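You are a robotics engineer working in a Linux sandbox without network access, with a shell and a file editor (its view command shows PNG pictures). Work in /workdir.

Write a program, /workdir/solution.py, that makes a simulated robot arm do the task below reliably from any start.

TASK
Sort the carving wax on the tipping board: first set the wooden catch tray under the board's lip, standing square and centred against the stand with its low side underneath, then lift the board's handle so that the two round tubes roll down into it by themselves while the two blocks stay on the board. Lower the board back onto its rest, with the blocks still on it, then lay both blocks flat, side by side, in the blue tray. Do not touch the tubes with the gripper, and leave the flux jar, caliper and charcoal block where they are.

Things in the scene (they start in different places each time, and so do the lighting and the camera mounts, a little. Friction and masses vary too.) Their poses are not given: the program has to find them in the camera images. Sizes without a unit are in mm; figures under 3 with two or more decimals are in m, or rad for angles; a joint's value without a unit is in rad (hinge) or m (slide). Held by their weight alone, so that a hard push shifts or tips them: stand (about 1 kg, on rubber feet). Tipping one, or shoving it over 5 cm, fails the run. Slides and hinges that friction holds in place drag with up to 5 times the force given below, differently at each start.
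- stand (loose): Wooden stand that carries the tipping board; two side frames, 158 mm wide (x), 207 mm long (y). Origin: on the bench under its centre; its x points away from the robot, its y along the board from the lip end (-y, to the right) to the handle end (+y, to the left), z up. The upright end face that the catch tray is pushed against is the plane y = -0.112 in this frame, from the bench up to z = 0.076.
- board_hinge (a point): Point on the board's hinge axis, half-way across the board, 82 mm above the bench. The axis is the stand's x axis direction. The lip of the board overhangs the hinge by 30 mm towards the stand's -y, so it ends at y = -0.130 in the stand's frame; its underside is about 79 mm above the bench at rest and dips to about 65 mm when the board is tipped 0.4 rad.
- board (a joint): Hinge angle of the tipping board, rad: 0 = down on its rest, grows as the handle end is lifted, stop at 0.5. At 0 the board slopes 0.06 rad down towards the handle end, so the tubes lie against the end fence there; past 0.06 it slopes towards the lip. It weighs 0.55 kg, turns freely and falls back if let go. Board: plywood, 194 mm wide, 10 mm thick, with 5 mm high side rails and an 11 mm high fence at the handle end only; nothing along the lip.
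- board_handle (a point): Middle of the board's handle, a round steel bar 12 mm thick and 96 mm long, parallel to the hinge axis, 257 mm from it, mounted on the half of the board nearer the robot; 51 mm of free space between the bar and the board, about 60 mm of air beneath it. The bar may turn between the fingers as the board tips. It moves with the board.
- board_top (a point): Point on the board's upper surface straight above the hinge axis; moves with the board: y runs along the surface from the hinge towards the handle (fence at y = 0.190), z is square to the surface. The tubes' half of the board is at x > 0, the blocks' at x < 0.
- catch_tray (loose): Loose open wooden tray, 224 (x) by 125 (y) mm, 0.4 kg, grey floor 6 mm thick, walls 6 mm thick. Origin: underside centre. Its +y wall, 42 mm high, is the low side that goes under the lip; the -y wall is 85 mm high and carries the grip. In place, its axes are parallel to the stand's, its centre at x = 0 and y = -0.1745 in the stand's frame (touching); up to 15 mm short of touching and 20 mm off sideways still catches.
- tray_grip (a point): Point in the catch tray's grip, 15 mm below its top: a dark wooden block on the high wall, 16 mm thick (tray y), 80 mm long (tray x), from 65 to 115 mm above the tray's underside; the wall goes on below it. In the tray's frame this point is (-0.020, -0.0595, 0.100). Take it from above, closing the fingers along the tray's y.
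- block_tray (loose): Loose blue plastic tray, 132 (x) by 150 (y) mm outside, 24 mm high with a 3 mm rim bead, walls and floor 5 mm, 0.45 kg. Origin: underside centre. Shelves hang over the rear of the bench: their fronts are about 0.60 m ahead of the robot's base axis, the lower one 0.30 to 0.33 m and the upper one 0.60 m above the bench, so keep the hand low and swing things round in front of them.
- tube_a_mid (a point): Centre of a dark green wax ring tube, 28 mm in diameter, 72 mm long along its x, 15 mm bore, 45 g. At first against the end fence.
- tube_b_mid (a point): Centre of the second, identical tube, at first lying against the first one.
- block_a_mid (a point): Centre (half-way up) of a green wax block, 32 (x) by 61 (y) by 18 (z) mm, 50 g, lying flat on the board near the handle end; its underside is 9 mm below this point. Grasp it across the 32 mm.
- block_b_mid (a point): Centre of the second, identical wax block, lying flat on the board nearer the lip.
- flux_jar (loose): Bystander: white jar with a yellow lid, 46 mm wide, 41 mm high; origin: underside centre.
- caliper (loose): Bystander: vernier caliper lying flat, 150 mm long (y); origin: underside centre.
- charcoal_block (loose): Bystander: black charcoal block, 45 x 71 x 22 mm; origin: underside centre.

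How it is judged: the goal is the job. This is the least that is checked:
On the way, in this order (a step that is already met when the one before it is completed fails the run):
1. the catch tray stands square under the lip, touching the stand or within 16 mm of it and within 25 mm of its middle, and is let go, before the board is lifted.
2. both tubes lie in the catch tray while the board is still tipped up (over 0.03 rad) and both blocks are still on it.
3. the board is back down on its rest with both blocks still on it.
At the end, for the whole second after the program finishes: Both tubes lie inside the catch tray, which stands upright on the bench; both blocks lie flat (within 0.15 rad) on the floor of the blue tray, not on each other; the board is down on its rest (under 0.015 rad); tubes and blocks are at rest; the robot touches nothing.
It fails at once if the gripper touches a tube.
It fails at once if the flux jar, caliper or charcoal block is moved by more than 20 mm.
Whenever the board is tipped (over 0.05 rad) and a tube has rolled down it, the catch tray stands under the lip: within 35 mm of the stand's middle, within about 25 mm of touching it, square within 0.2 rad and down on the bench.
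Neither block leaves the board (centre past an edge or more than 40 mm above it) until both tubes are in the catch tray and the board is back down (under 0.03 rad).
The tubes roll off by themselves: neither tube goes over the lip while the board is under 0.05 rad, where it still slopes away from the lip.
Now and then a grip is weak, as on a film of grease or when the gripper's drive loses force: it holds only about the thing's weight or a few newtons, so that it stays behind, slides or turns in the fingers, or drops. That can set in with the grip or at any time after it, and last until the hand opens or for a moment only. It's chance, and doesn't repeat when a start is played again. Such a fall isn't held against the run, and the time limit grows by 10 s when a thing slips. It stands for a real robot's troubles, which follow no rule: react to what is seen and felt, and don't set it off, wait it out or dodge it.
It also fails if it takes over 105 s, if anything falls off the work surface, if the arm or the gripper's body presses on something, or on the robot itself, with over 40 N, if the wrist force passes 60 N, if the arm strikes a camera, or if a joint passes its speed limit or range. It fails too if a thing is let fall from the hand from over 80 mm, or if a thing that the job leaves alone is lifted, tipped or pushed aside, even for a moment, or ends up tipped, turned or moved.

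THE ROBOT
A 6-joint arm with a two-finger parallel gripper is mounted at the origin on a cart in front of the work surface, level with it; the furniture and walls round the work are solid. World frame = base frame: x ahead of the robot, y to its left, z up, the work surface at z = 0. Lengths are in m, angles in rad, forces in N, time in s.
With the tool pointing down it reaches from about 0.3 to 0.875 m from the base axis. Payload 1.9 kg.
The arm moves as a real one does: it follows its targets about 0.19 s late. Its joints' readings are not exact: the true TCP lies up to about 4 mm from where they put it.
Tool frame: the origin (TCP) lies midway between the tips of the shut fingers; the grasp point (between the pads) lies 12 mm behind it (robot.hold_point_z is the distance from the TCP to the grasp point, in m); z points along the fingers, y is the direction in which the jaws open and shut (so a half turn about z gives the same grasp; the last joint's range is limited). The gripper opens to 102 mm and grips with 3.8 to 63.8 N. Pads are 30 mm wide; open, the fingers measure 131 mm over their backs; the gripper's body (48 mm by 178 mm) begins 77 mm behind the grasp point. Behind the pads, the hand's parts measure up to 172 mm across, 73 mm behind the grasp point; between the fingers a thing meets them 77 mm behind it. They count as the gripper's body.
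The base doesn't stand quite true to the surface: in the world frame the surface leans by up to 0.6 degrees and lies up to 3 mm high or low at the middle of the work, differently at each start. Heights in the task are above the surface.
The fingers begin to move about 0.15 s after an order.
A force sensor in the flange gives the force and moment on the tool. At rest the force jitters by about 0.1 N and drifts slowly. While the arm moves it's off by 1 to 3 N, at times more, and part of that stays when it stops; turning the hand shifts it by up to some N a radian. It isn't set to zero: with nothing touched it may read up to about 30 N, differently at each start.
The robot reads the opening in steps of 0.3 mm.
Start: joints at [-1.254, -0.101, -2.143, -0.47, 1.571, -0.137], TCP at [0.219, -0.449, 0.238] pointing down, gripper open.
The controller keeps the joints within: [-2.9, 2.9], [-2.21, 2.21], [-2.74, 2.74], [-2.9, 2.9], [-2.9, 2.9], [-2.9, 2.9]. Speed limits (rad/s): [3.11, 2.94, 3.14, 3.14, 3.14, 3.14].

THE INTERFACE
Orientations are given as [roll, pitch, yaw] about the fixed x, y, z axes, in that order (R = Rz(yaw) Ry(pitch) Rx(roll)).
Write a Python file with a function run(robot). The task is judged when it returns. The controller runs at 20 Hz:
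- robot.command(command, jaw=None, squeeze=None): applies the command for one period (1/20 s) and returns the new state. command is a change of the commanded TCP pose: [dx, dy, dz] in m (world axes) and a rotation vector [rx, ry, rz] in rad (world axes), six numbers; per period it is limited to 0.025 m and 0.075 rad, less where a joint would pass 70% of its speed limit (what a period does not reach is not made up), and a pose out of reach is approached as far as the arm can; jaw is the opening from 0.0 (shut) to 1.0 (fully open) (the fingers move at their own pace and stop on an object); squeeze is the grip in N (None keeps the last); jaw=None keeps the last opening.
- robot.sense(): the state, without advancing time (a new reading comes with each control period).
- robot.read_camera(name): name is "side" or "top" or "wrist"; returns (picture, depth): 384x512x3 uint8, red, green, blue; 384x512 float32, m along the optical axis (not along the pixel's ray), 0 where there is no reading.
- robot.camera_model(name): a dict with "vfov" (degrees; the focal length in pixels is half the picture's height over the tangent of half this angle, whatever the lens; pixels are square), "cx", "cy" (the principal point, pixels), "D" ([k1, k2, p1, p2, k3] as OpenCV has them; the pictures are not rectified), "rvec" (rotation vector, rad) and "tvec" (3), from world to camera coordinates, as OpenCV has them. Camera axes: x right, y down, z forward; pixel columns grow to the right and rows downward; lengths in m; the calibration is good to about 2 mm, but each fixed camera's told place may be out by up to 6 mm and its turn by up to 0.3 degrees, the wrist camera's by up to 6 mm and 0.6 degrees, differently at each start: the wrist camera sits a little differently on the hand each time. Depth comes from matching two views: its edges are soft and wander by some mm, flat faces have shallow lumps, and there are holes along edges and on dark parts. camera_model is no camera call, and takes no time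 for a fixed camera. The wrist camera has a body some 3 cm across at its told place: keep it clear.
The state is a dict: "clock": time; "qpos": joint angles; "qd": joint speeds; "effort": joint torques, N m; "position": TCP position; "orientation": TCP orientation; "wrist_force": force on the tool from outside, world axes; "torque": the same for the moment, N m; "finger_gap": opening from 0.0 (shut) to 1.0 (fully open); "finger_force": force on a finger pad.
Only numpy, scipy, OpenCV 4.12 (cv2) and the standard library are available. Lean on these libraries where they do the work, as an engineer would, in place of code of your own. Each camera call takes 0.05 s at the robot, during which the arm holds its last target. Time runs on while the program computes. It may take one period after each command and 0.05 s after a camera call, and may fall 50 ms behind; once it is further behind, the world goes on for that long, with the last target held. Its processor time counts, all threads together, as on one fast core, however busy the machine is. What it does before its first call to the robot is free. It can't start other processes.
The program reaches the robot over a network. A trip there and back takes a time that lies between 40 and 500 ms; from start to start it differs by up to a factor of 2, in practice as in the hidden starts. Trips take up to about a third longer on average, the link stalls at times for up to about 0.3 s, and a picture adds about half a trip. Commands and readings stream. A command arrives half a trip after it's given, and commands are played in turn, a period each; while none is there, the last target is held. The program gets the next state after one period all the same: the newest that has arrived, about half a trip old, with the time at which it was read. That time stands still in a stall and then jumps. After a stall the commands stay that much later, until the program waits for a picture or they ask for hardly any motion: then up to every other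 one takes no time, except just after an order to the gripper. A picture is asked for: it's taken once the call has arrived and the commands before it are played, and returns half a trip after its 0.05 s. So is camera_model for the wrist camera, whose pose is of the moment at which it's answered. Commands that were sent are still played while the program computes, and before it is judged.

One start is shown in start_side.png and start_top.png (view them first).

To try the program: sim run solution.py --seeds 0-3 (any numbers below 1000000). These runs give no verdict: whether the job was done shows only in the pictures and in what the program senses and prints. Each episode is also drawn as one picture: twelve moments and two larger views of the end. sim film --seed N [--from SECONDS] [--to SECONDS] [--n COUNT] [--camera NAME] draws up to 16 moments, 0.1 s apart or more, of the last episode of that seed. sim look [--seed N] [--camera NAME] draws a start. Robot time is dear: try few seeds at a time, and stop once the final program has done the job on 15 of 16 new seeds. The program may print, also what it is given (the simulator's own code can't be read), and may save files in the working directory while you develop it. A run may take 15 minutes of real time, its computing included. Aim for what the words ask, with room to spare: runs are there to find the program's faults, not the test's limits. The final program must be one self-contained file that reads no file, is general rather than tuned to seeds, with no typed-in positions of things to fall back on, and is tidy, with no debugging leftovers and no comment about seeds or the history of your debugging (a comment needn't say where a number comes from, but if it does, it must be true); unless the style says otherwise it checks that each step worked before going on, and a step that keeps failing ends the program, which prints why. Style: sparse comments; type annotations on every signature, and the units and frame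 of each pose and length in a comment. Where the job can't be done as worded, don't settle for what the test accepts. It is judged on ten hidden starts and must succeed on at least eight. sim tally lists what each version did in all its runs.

View /workdir/start_side.png

View /workdir/start_top.png

```bash
cd /workdir; ls -la; sim --help; sim run --help; sim film --help; sim look --help; nproc; python3 -c "import numpy, scipy, cv2; print(numpy.__version__, scipy.__version__)"; python3 -c "import matplotlib"
```

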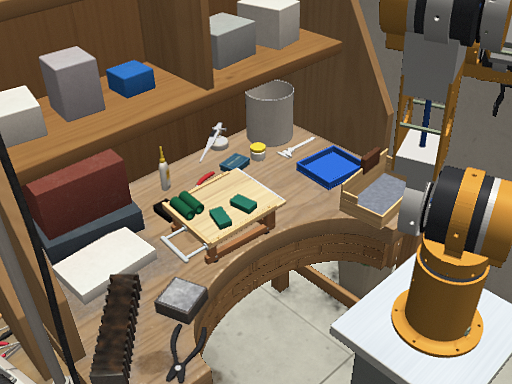

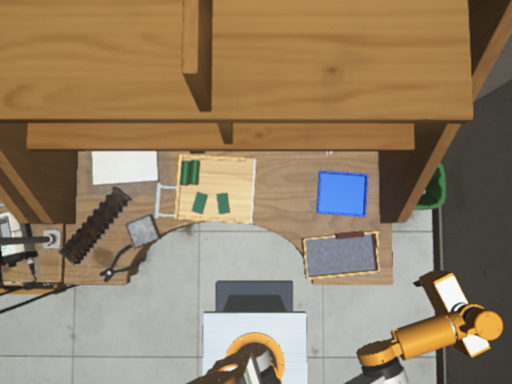

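```text
total 576
drwxr-xr-x  3 agent agent   4096 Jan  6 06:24 .
drwxr-xr-x 23 root  root    4096 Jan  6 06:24 ..
drwxr-xr-x  2 agent agent   4096 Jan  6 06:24 pics
-rw-r--r--  1 agent agent 327909 Jan  1  1970 start_side.png
-rw-r--r--  1 agent agent 243386 Jan  1  1970 start_top.png
usage: sim [-h] {run,look,film,tally} ...

positional arguments:
  {run,look,film,tally}

options:
  -h, --help            show this help message and exit
usage: sim run [-h] [--seeds SEEDS] [--film] program

positional arguments:
  program

options:
  -h, --help     show this help message and exit
  --seeds SEEDS
  --film
usage: sim film [-h] [--seed SEED] [--from START] [--to STOP] [--n N]
                [--camera CAMERA]

options:
  -h, --help       show this help message and exit
  --seed SEED
  --from START
  --to STOP
  --n N
  --camera CAMERA
usage: sim look [-h] [--seed SEED] [--camera CAMERA]

options:
  -h, --help       show this help message and exit
  --seed SEED
  --camera CAMERA
4
2.3.5 1.16.1
Traceback (most recent call last):
  File "<string>", line 1, in <module>
    import matplotlib
ModuleNotFoundError: No module named 'matplotlib'
```

```bash
cd /workdir; for s in 1 2 3 4 5 6; do sim look --seed $s; done; sim look --seed 1 --camera wrist; ls -la pics
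```

```text
picture: /workdir/pics/look_1.png
picture: /workdir/pics/look_2.png
picture: /workdir/pics/look_3.png
picture: /workdir/pics/look_4.png
picture: /workdir/pics/look_5.png
picture: /workdir/pics/look_6.png
picture: /workdir/pics/look_7.png
total 2184
drwxr-xr-x 2 agent agent   4096 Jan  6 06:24 .
drwxr-xr-x 3 agent agent   4096 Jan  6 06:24 ..
-rw-r--r-- 1 agent agent 323762 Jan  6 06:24 look_1.png
-rw-r--r-- 1 agent agent 327575 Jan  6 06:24 look_2.png
-rw-r--r-- 1 agent agent 326299 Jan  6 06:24 look_3.png
-rw-r--r-- 1 agent agent 318749 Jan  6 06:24 look_4.png
-rw-r--r-- 1 agent agent 330281 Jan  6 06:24 look_5.png
-rw-r--r-- 1 agent agent 326872 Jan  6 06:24 look_6.png
-rw-r--r-- 1 agent agent 262212 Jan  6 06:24 look_7.png
```

```bash
cd /workdir; for s in 1 2 3 4 5 6; do sim look --seed $s --camera top; done; python3 -c "
import cv2,numpy as np
a=[cv2.imread(f'pics/look_{i}.png') for i in range(1,14)]
print([x.shape for x in a])
cv2.imwrite('m1.png',np.vstack([np.hstack(a[0:3]),np.hstack(a[3:6])]))
cv2.imwrite('m2.png',np.vstack([np.hstack(a[7:10]),np.hstack(a[10:13])]))
"
```

View /workdir/m1.png

View /workdir/m2.png

View /workdir/pics/look_7.png

```text
picture: /workdir/pics/look_8.png
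picture: /workdir/pics/look_9.png
picture: /workdir/pics/look_10.png
picture: /workdir/pics/look_11.png
picture: /workdir/pics/look_12.png
picture: /workdir/pics/look_13.png
[(384, 512, 3), (384, 512, 3), (384, 512, 3), (384, 512, 3), (384, 512, 3), (384, 512, 3), (384, 512, 3), (384, 512, 3), (384, 512, 3), (384, 512, 3), (384, 512, 3), (384, 512, 3), (384, 512, 3)]
```

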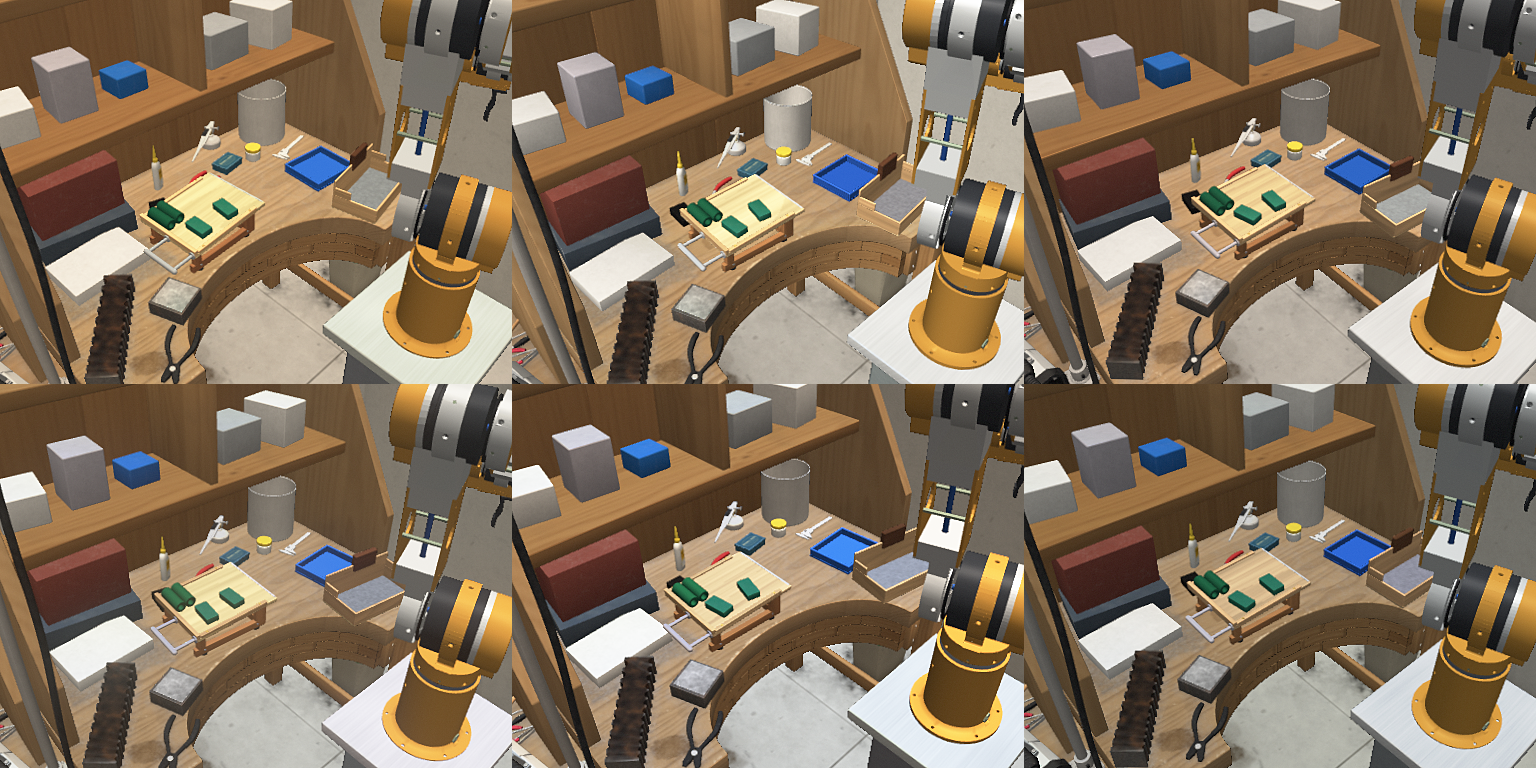

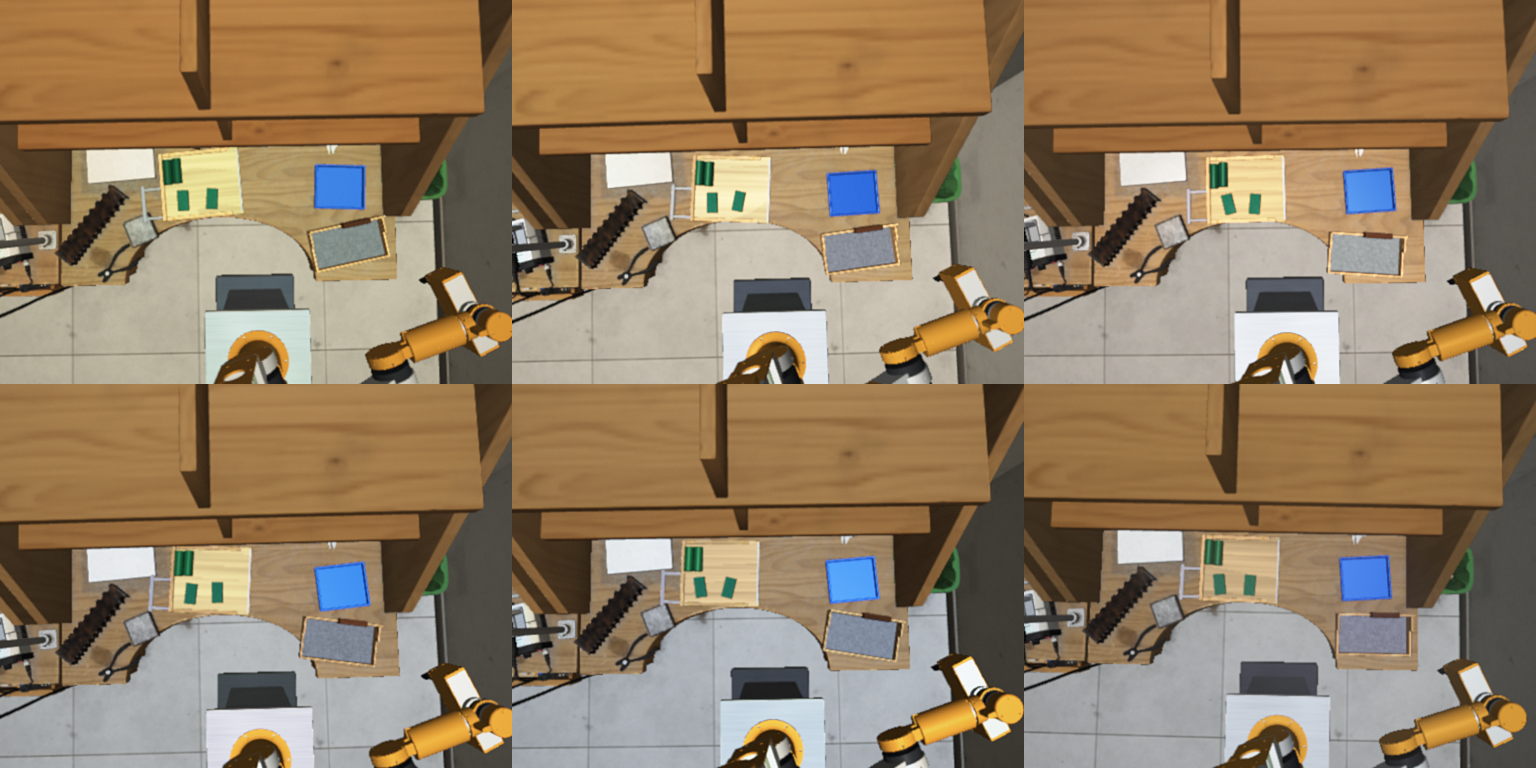

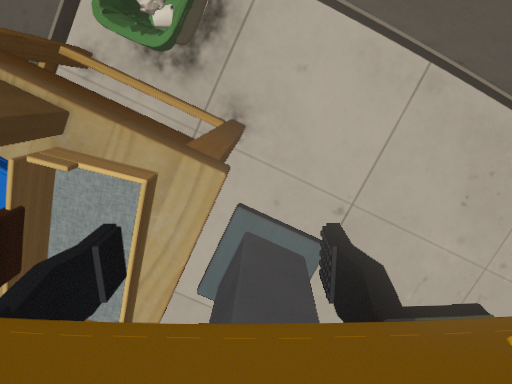

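```bash
cd /workdir; mkdir -p d; cat > p0.py <<'E'
import pickle, numpy as np, time
def run(robot):
    s=robot.sense(); print(s); print(robot.hold_point_z, [a for a in dir(robot) if not a.startswith('_')])
    D={'s':s}
    for c in ('top','side','wrist'):
        m=robot.camera_model(c); print(c,m, robot.sense()['clock'])
        D[c]=(robot.read_camera(c),m); print(robot.sense()['clock'])
    for i in range(5): print(robot.command([0]*6)['clock'])
    pickle.dump(D,open('d/p0_%d.pkl'%time.time(),'wb'))
E
sim run p0.py --seeds 1; ls d
```

```text
seed 1: ran (2.57 s)
  peaks (forces smoothed over 0.04 s; joint_speed as a share of its limit): {'wrist_N': 0.04, 'joint_speed': 0.0}
  printed:
    {'clock': 0.0, 'qpos': array([-1.25399996, -0.10089271, -2.14341151, -0.46980648,  1.57080062,
           -0.13699109]), 'qd': array([-0.0002103 ,  0.00020631, -0.00213974, -0.0006552 ,  0.00173825,
            0.00140494]), 'effort': array([ 1.29628009e-01, -1.56564059e+01,  1.92634278e+01, -4.50702169e+00,
            2.74524432e-02,  1.50002643e-02]), 'position': array([ 0.21904527, -0.44890346,  0.23769863]), 'orientation': array([-3.14132675e+00,  1.89745842e-03, -1.11700862e+00]), 'wrist_force': array([  2.33877509, -15.1773688 ,  -6.8498915 ]), 'torque': array([0.03870887, 0.00956705, 0.00047516]), 'finger_force': 0.0, 'finger_gap': 1.0006767359748923}
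    0.0115 ['Unreachable', 'camera_model', 'command', 'hold_point_z', 'read_camera', 'sense']
    top {'vfov': 45.7282668876214, 'cx': 253.85819935287202, 'cy': 189.95788502814577, 'D': array([-0.02165379,  0.        ,  0.        ,  0.        ,  0.        ]), 'rvec': array([ 2.17662144, -2.21854334,  0.06570612]), 'tvec': array([0.01942637, 0.5095282 , 1.36756436])} 0.0
    0.1917
    side {'vfov': 39.76569149891474, 'cx': 256.72414506111994, 'cy': 185.75524114937394, 'D': array([-0.10612605,  0.        ,  0.        ,  0.        ,  0.        ]), 'rvec': array([ 0.98810702, -2.32686298,  1.17487724]), 'tvec': array([0.35067324, 0.28521488, 1.08479341])} 0.1917
    0.4333
    wrist {'vfov': 56.740139212231114, 'cx': 262.9121137655285, 'cy': 191.56098348679035, 'D': array([-0.08518125,  0.        ,  0.        ,  0.        ,  0.        ]), 'rvec': array([-0.68878375,  2.98114454,  0.38965024]), 'tvec': array([-0.01720582,  0.44942652,  0.54145903])} 0.5917
    0.85
    0.9083
    0.9333
    0.975
    1.0583
    1.1083
seed 1 drawn, picture: /workdir/pics/film_1_1.png
1 run
p0_1799216720.pkl
```

```bash
cd /workdir; cat > u.py <<'E'
import pickle, numpy as np, cv2, glob
from scipy.spatial.transform import Rotation as Rot
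def cloud(pic, m):
    rgb,dep=pic
    f=192/np.tan(np.radians(m['vfov'])/2)
    K=np.array([[f,0,m['cx']],[0,f,m['cy']],[0,0,1]])
    uv=np.stack(np.meshgrid(np.arange(512.),np.arange(384.)),-1).reshape(-1,1,2)
    n=cv2.undistortPoints(uv,K,np.array(m['D'])).reshape(384,512,2)
    P=np.dstack([n,np.ones((384,512))])*dep[...,None]
    R=Rot.from_rotvec(m['rvec']).as_matrix()
    W=(P-m['tvec'])@R
    W[dep==0]=np.nan
    return W
def campos(m):
    R=Rot.from_rotvec(m['rvec']).as_matrix(); return -R.T@m['tvec'],R.T
def ortho(W,rgb,x0=.1,x1=.85,y0=-.6,y1=.55,res=.001,zmax=.25,sz=2):
    ok=np.isfinite(W[...,2])&(W[...,2]<zmax)&(W[...,2]>-.03)
    P=W[ok];C=rgb[ok];o=np.argsort(P[:,2]);P=P[o];C=C[o]
    H,Wd=int((x1-x0)/res),int((y1-y0)/res)
    im=np.zeros((H,Wd,3),np.uint8);hz=np.zeros((H,Wd,3),np.uint8)
    r=((x1-P[:,0])/res).astype(int);c=((y1-P[:,1])/res).astype(int)
    k=(r>=0)&(r<H-sz)&(c>=0)&(c<Wd-sz)
    col=cv2.applyColorMap(np.clip((P[:,2]+.01)/.14*255,0,255).astype(np.uint8)[:,None],cv2.COLORMAP_TURBO)[:,0]
    for i in range(sz):
      for j in range(sz):
        im[r[k]+i,c[k]+j]=C[k][:,::-1];hz[r[k]+i,c[k]+j]=col[k]
    for a in (im,hz):
      for x in np.arange(np.ceil(x0*10)/10,x1,.1):
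        rr=int((x1-x)/res);cv2.line(a,(0,rr),(10,rr),(255,255,255));cv2.putText(a,'%.1f'%x,(12,rr),0,.4,(255,255,255))
      for y in np.arange(np.ceil(y0*10)/10,y1,.1):
        cc=int((y1-y)/res);cv2.line(a,(cc,0),(cc,10),(255,255,255));cv2.putText(a,'%.1f'%y,(cc,22),0,.4,(255,255,255))
    return im,hz
E
python3 -c "
from u import *
D=pickle.load(open(glob.glob('d/p0*')[0],'rb'))
o=[]
for c in ('top','side'):
    print(campos(D[c][1]))
    o.append(np.hstack(ortho(cloud(*D[c]),D[c][0][0],res=.0013,sz=3)))
cv2.imwrite('m1.png',np.vstack(o))
p,R=campos(D['wrist'][1]); Rt=Rot.from_euler('xyz',D['s']['orientation']).as_matrix()
print(Rt.T@(p-D['s']['position']),Rt.T@R)
W=cloud(*D['wrist']); T=(W-D['s']['position'])@Rt
for uv in [(110,240),(335,235),(256,340),(256,380),(450,310),(50,300)]: print(uv,T[uv[1],uv[0]])
"
```

View /workdir/m1.png

View /workdir/pics/film_1_1.png

```text
(array([0.43651338, 0.0195429 , 1.39258852]), array([[-0.0192369 , -0.99840551,  0.05306959],
       [-0.99979628,  0.01888501, -0.0071243 ],
       [ 0.00611072, -0.05319583, -0.9985654 ]]))
(array([-0.26248171,  0.74103421,  0.87353743]), array([[-6.94518696e-01, -4.27319553e-01,  5.78827938e-01],
       [-7.19474626e-01,  4.12262341e-01, -5.58923989e-01],
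       [ 2.10188301e-04, -8.04635173e-01, -5.93769478e-01]]))
[ 0.07357381  0.01759725 -0.17033309] [[ 1.92813797e-04 -9.66958206e-01 -2.54934874e-01]
 [ 9.99999617e-01  4.04085967e-04 -7.76357177e-04]
 [ 8.53720548e-04 -2.54934626e-01  9.66957914e-01]]
(110, 240) [ 0.00905422 -0.05513005 -0.015949  ]
(335, 235) [ 0.01235598  0.05086174 -0.01699142]
(256, 340) [ 0.02160696  0.0160069  -0.10321182]
(256, 380) [ 0.02165887  0.01623398 -0.11525033]
(450, 310) [ 0.01571348  0.0711475  -0.08392007]
(50, 300) [ 0.00262238 -0.06127114 -0.0587436 ]
```

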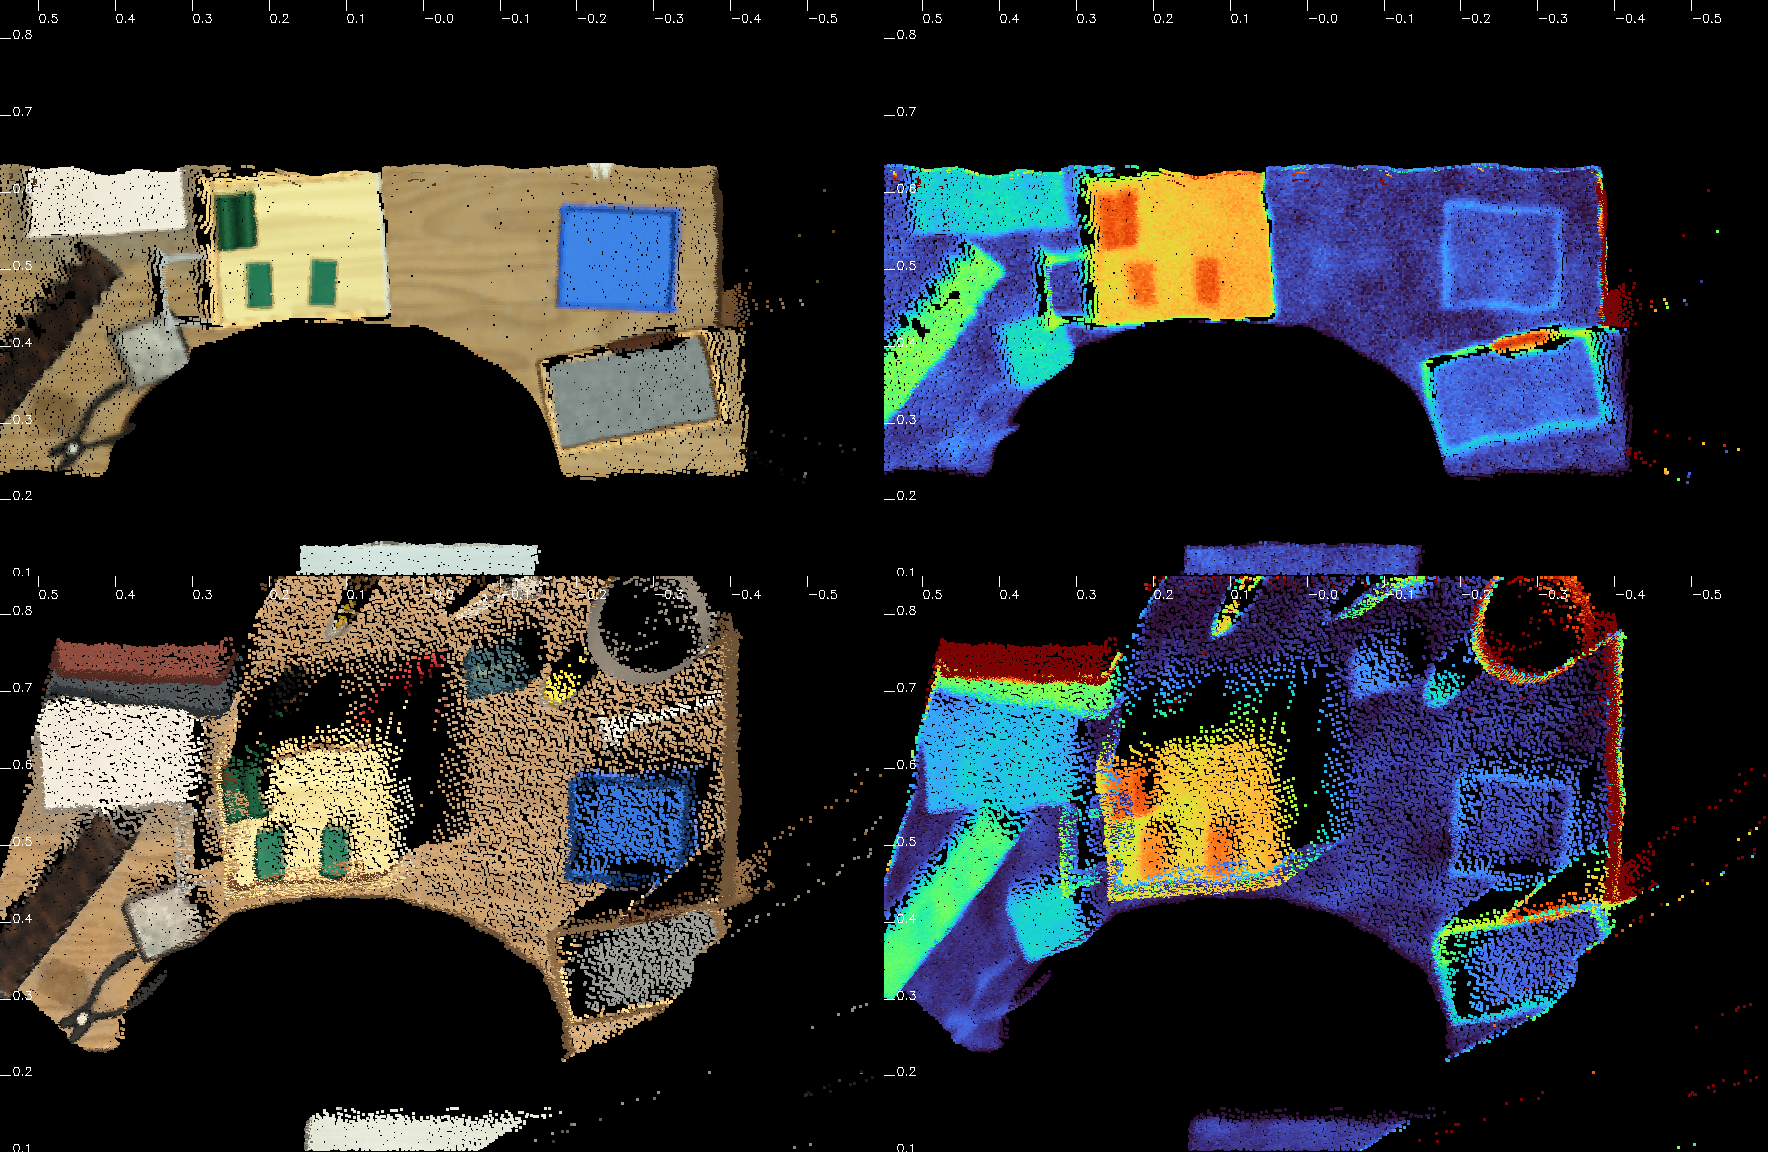

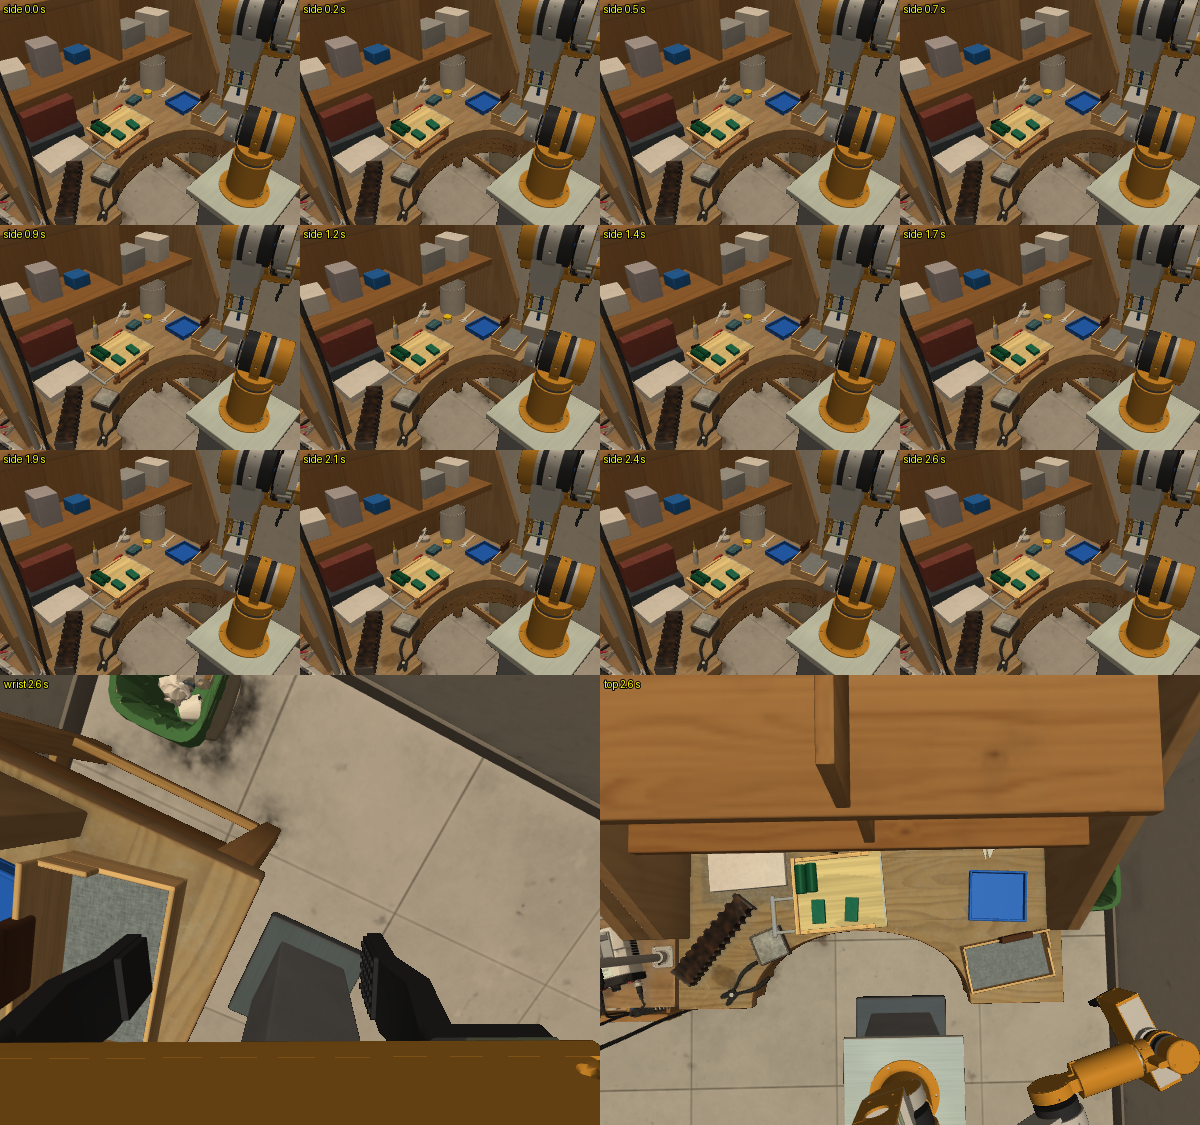

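```bash
cd /workdir; cat > p1.py <<'E'
import pickle, numpy as np, time
from scipy.spatial.transform import Rotation as Rot
def down(yaw,pitch=0): return Rot.from_euler('z',yaw)*Rot.from_euler('y',-pitch)*Rot.from_euler('x',np.pi)
def run(robot):
    s=robot.sense(); P=[s['position'].copy(),Rot.from_euler('xyz',s['orientation'])]
    L=[];shots=[]
    def cmd(c,**k):
        s=robot.command(c,**k); L.append((P[0].copy(),s)); return s
    def move(p,R,**k):
        p=np.array(p);d=p-P[0];r=(R*P[1].inv()).as_rotvec()
        n=int(max(np.linalg.norm(d)/.3,np.linalg.norm(r)/1.1,.3)*1.57*20)+1
        u=(1-np.cos(np.linspace(0,np.pi,n+1)))/2
        for du in np.diff(u):
            P[0]=P[0]+d*du; cmd(np.r_[d*du,r*du],**k)
        P[1]=R
        for i in range(10): s=cmd(np.zeros(6))
        print(np.round(s['position']-p,4),np.round(s['qpos'],2),s['clock'],np.round(s['wrist_force'],1))
    def shot(*cs):
        for c in cs:
            pic=robot.read_camera(c);m=robot.camera_model(c);shots.append((c,pic,m,robot.sense()))
    shot('wrist','top','side')
    move([.36,-.2,.22],down(0,.0));shot('wrist','top','side')
    move([.46,-.22,.19],down(0,.3));shot('wrist')
    move([.46,.17,.21],down(0,.3));shot('wrist','top','side')
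    move([.46,.17,.15],down(0,0),jaw=.5);shot('wrist','top','side')
    move([.46,.32,.14],down(0,0),jaw=0);shot('wrist','top','side')
    move([.40,0,.2],down(1.,0),jaw=1);shot('wrist','top','side')
    move([.36,-.27,.2],down(1.57,0),jaw=1);shot('wrist','top','side')
    pickle.dump((shots,L),open('d/p1_%d.pkl'%time.time(),'wb'))
E
sim run p1.py --seeds 2; python3 -c "
from u import *
S,L=pickle.load(open(glob.glob('d/p1*')[0],'rb'))
w=[s[1][0][...,::-1] for s in S if s[0]=='wrist']; w.append(w[0]*0)
cv2.imwrite('m1.png',np.vstack([np.hstack(w[i:i+3]) for i in (0,3,6)]))
w=[s[1][0][...,::-1] for s in S if s[0]!='wrist'][2:]
cv2.imwrite('m2.png',np.vstack([np.hstack(w[i:i+4]) for i in (0,4,8)]))
"
```

View /workdir/m1.png

View /workdir/m2.png

```text
seed 2: ran (22.23 s, 0.06 s of it while the program computed)
  peaks (forces smoothed over 0.04 s; joint_speed as a share of its limit): {'wrist_N': 1.11, 'joint_speed': 0.47}
  printed:
    [-0.0004 -0.0014  0.0011] [-0.68 -0.37 -2.39 -0.46  1.57 -0.67] 3.15 [ -0.3  -4.2 -22.5]
    [-0.0038  0.0009 -0.0027] [-0.67  0.   -2.43 -1.09  1.75 -0.65] 5.4083 [ -2.   -2.7 -22.5]
    [ 0.0002 -0.0015  0.0009] [ 0.25 -0.08 -2.47 -1.12  1.5   0.24] 8.5083 [ -0.9  -4.5 -22.8]
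    [ 0.     -0.0001  0.0015] [ 0.22  0.05 -2.3  -0.79  1.57  0.21] 10.6083 [ -0.6  -4.1 -22.7]
    [ 0.0003 -0.002   0.0011] [ 0.48  0.25 -2.1  -0.78  1.57  0.48] 13.0083 [ -0.7  -3.7 -23.2]
    [0.0004 0.0004 0.0008] [-0.17 -0.37 -2.46 -0.52  1.57 -1.17] 16.3917 [ -2.5  -3.  -22.9]
    [-0.0003  0.0019  0.    ] [-0.79 -0.19 -2.34 -0.57  1.57 -2.36] 19.6 [ -4.1  -3.4 -22.7]
seed 2 drawn, picture: /workdir/pics/film_2_2.png
1 run
```

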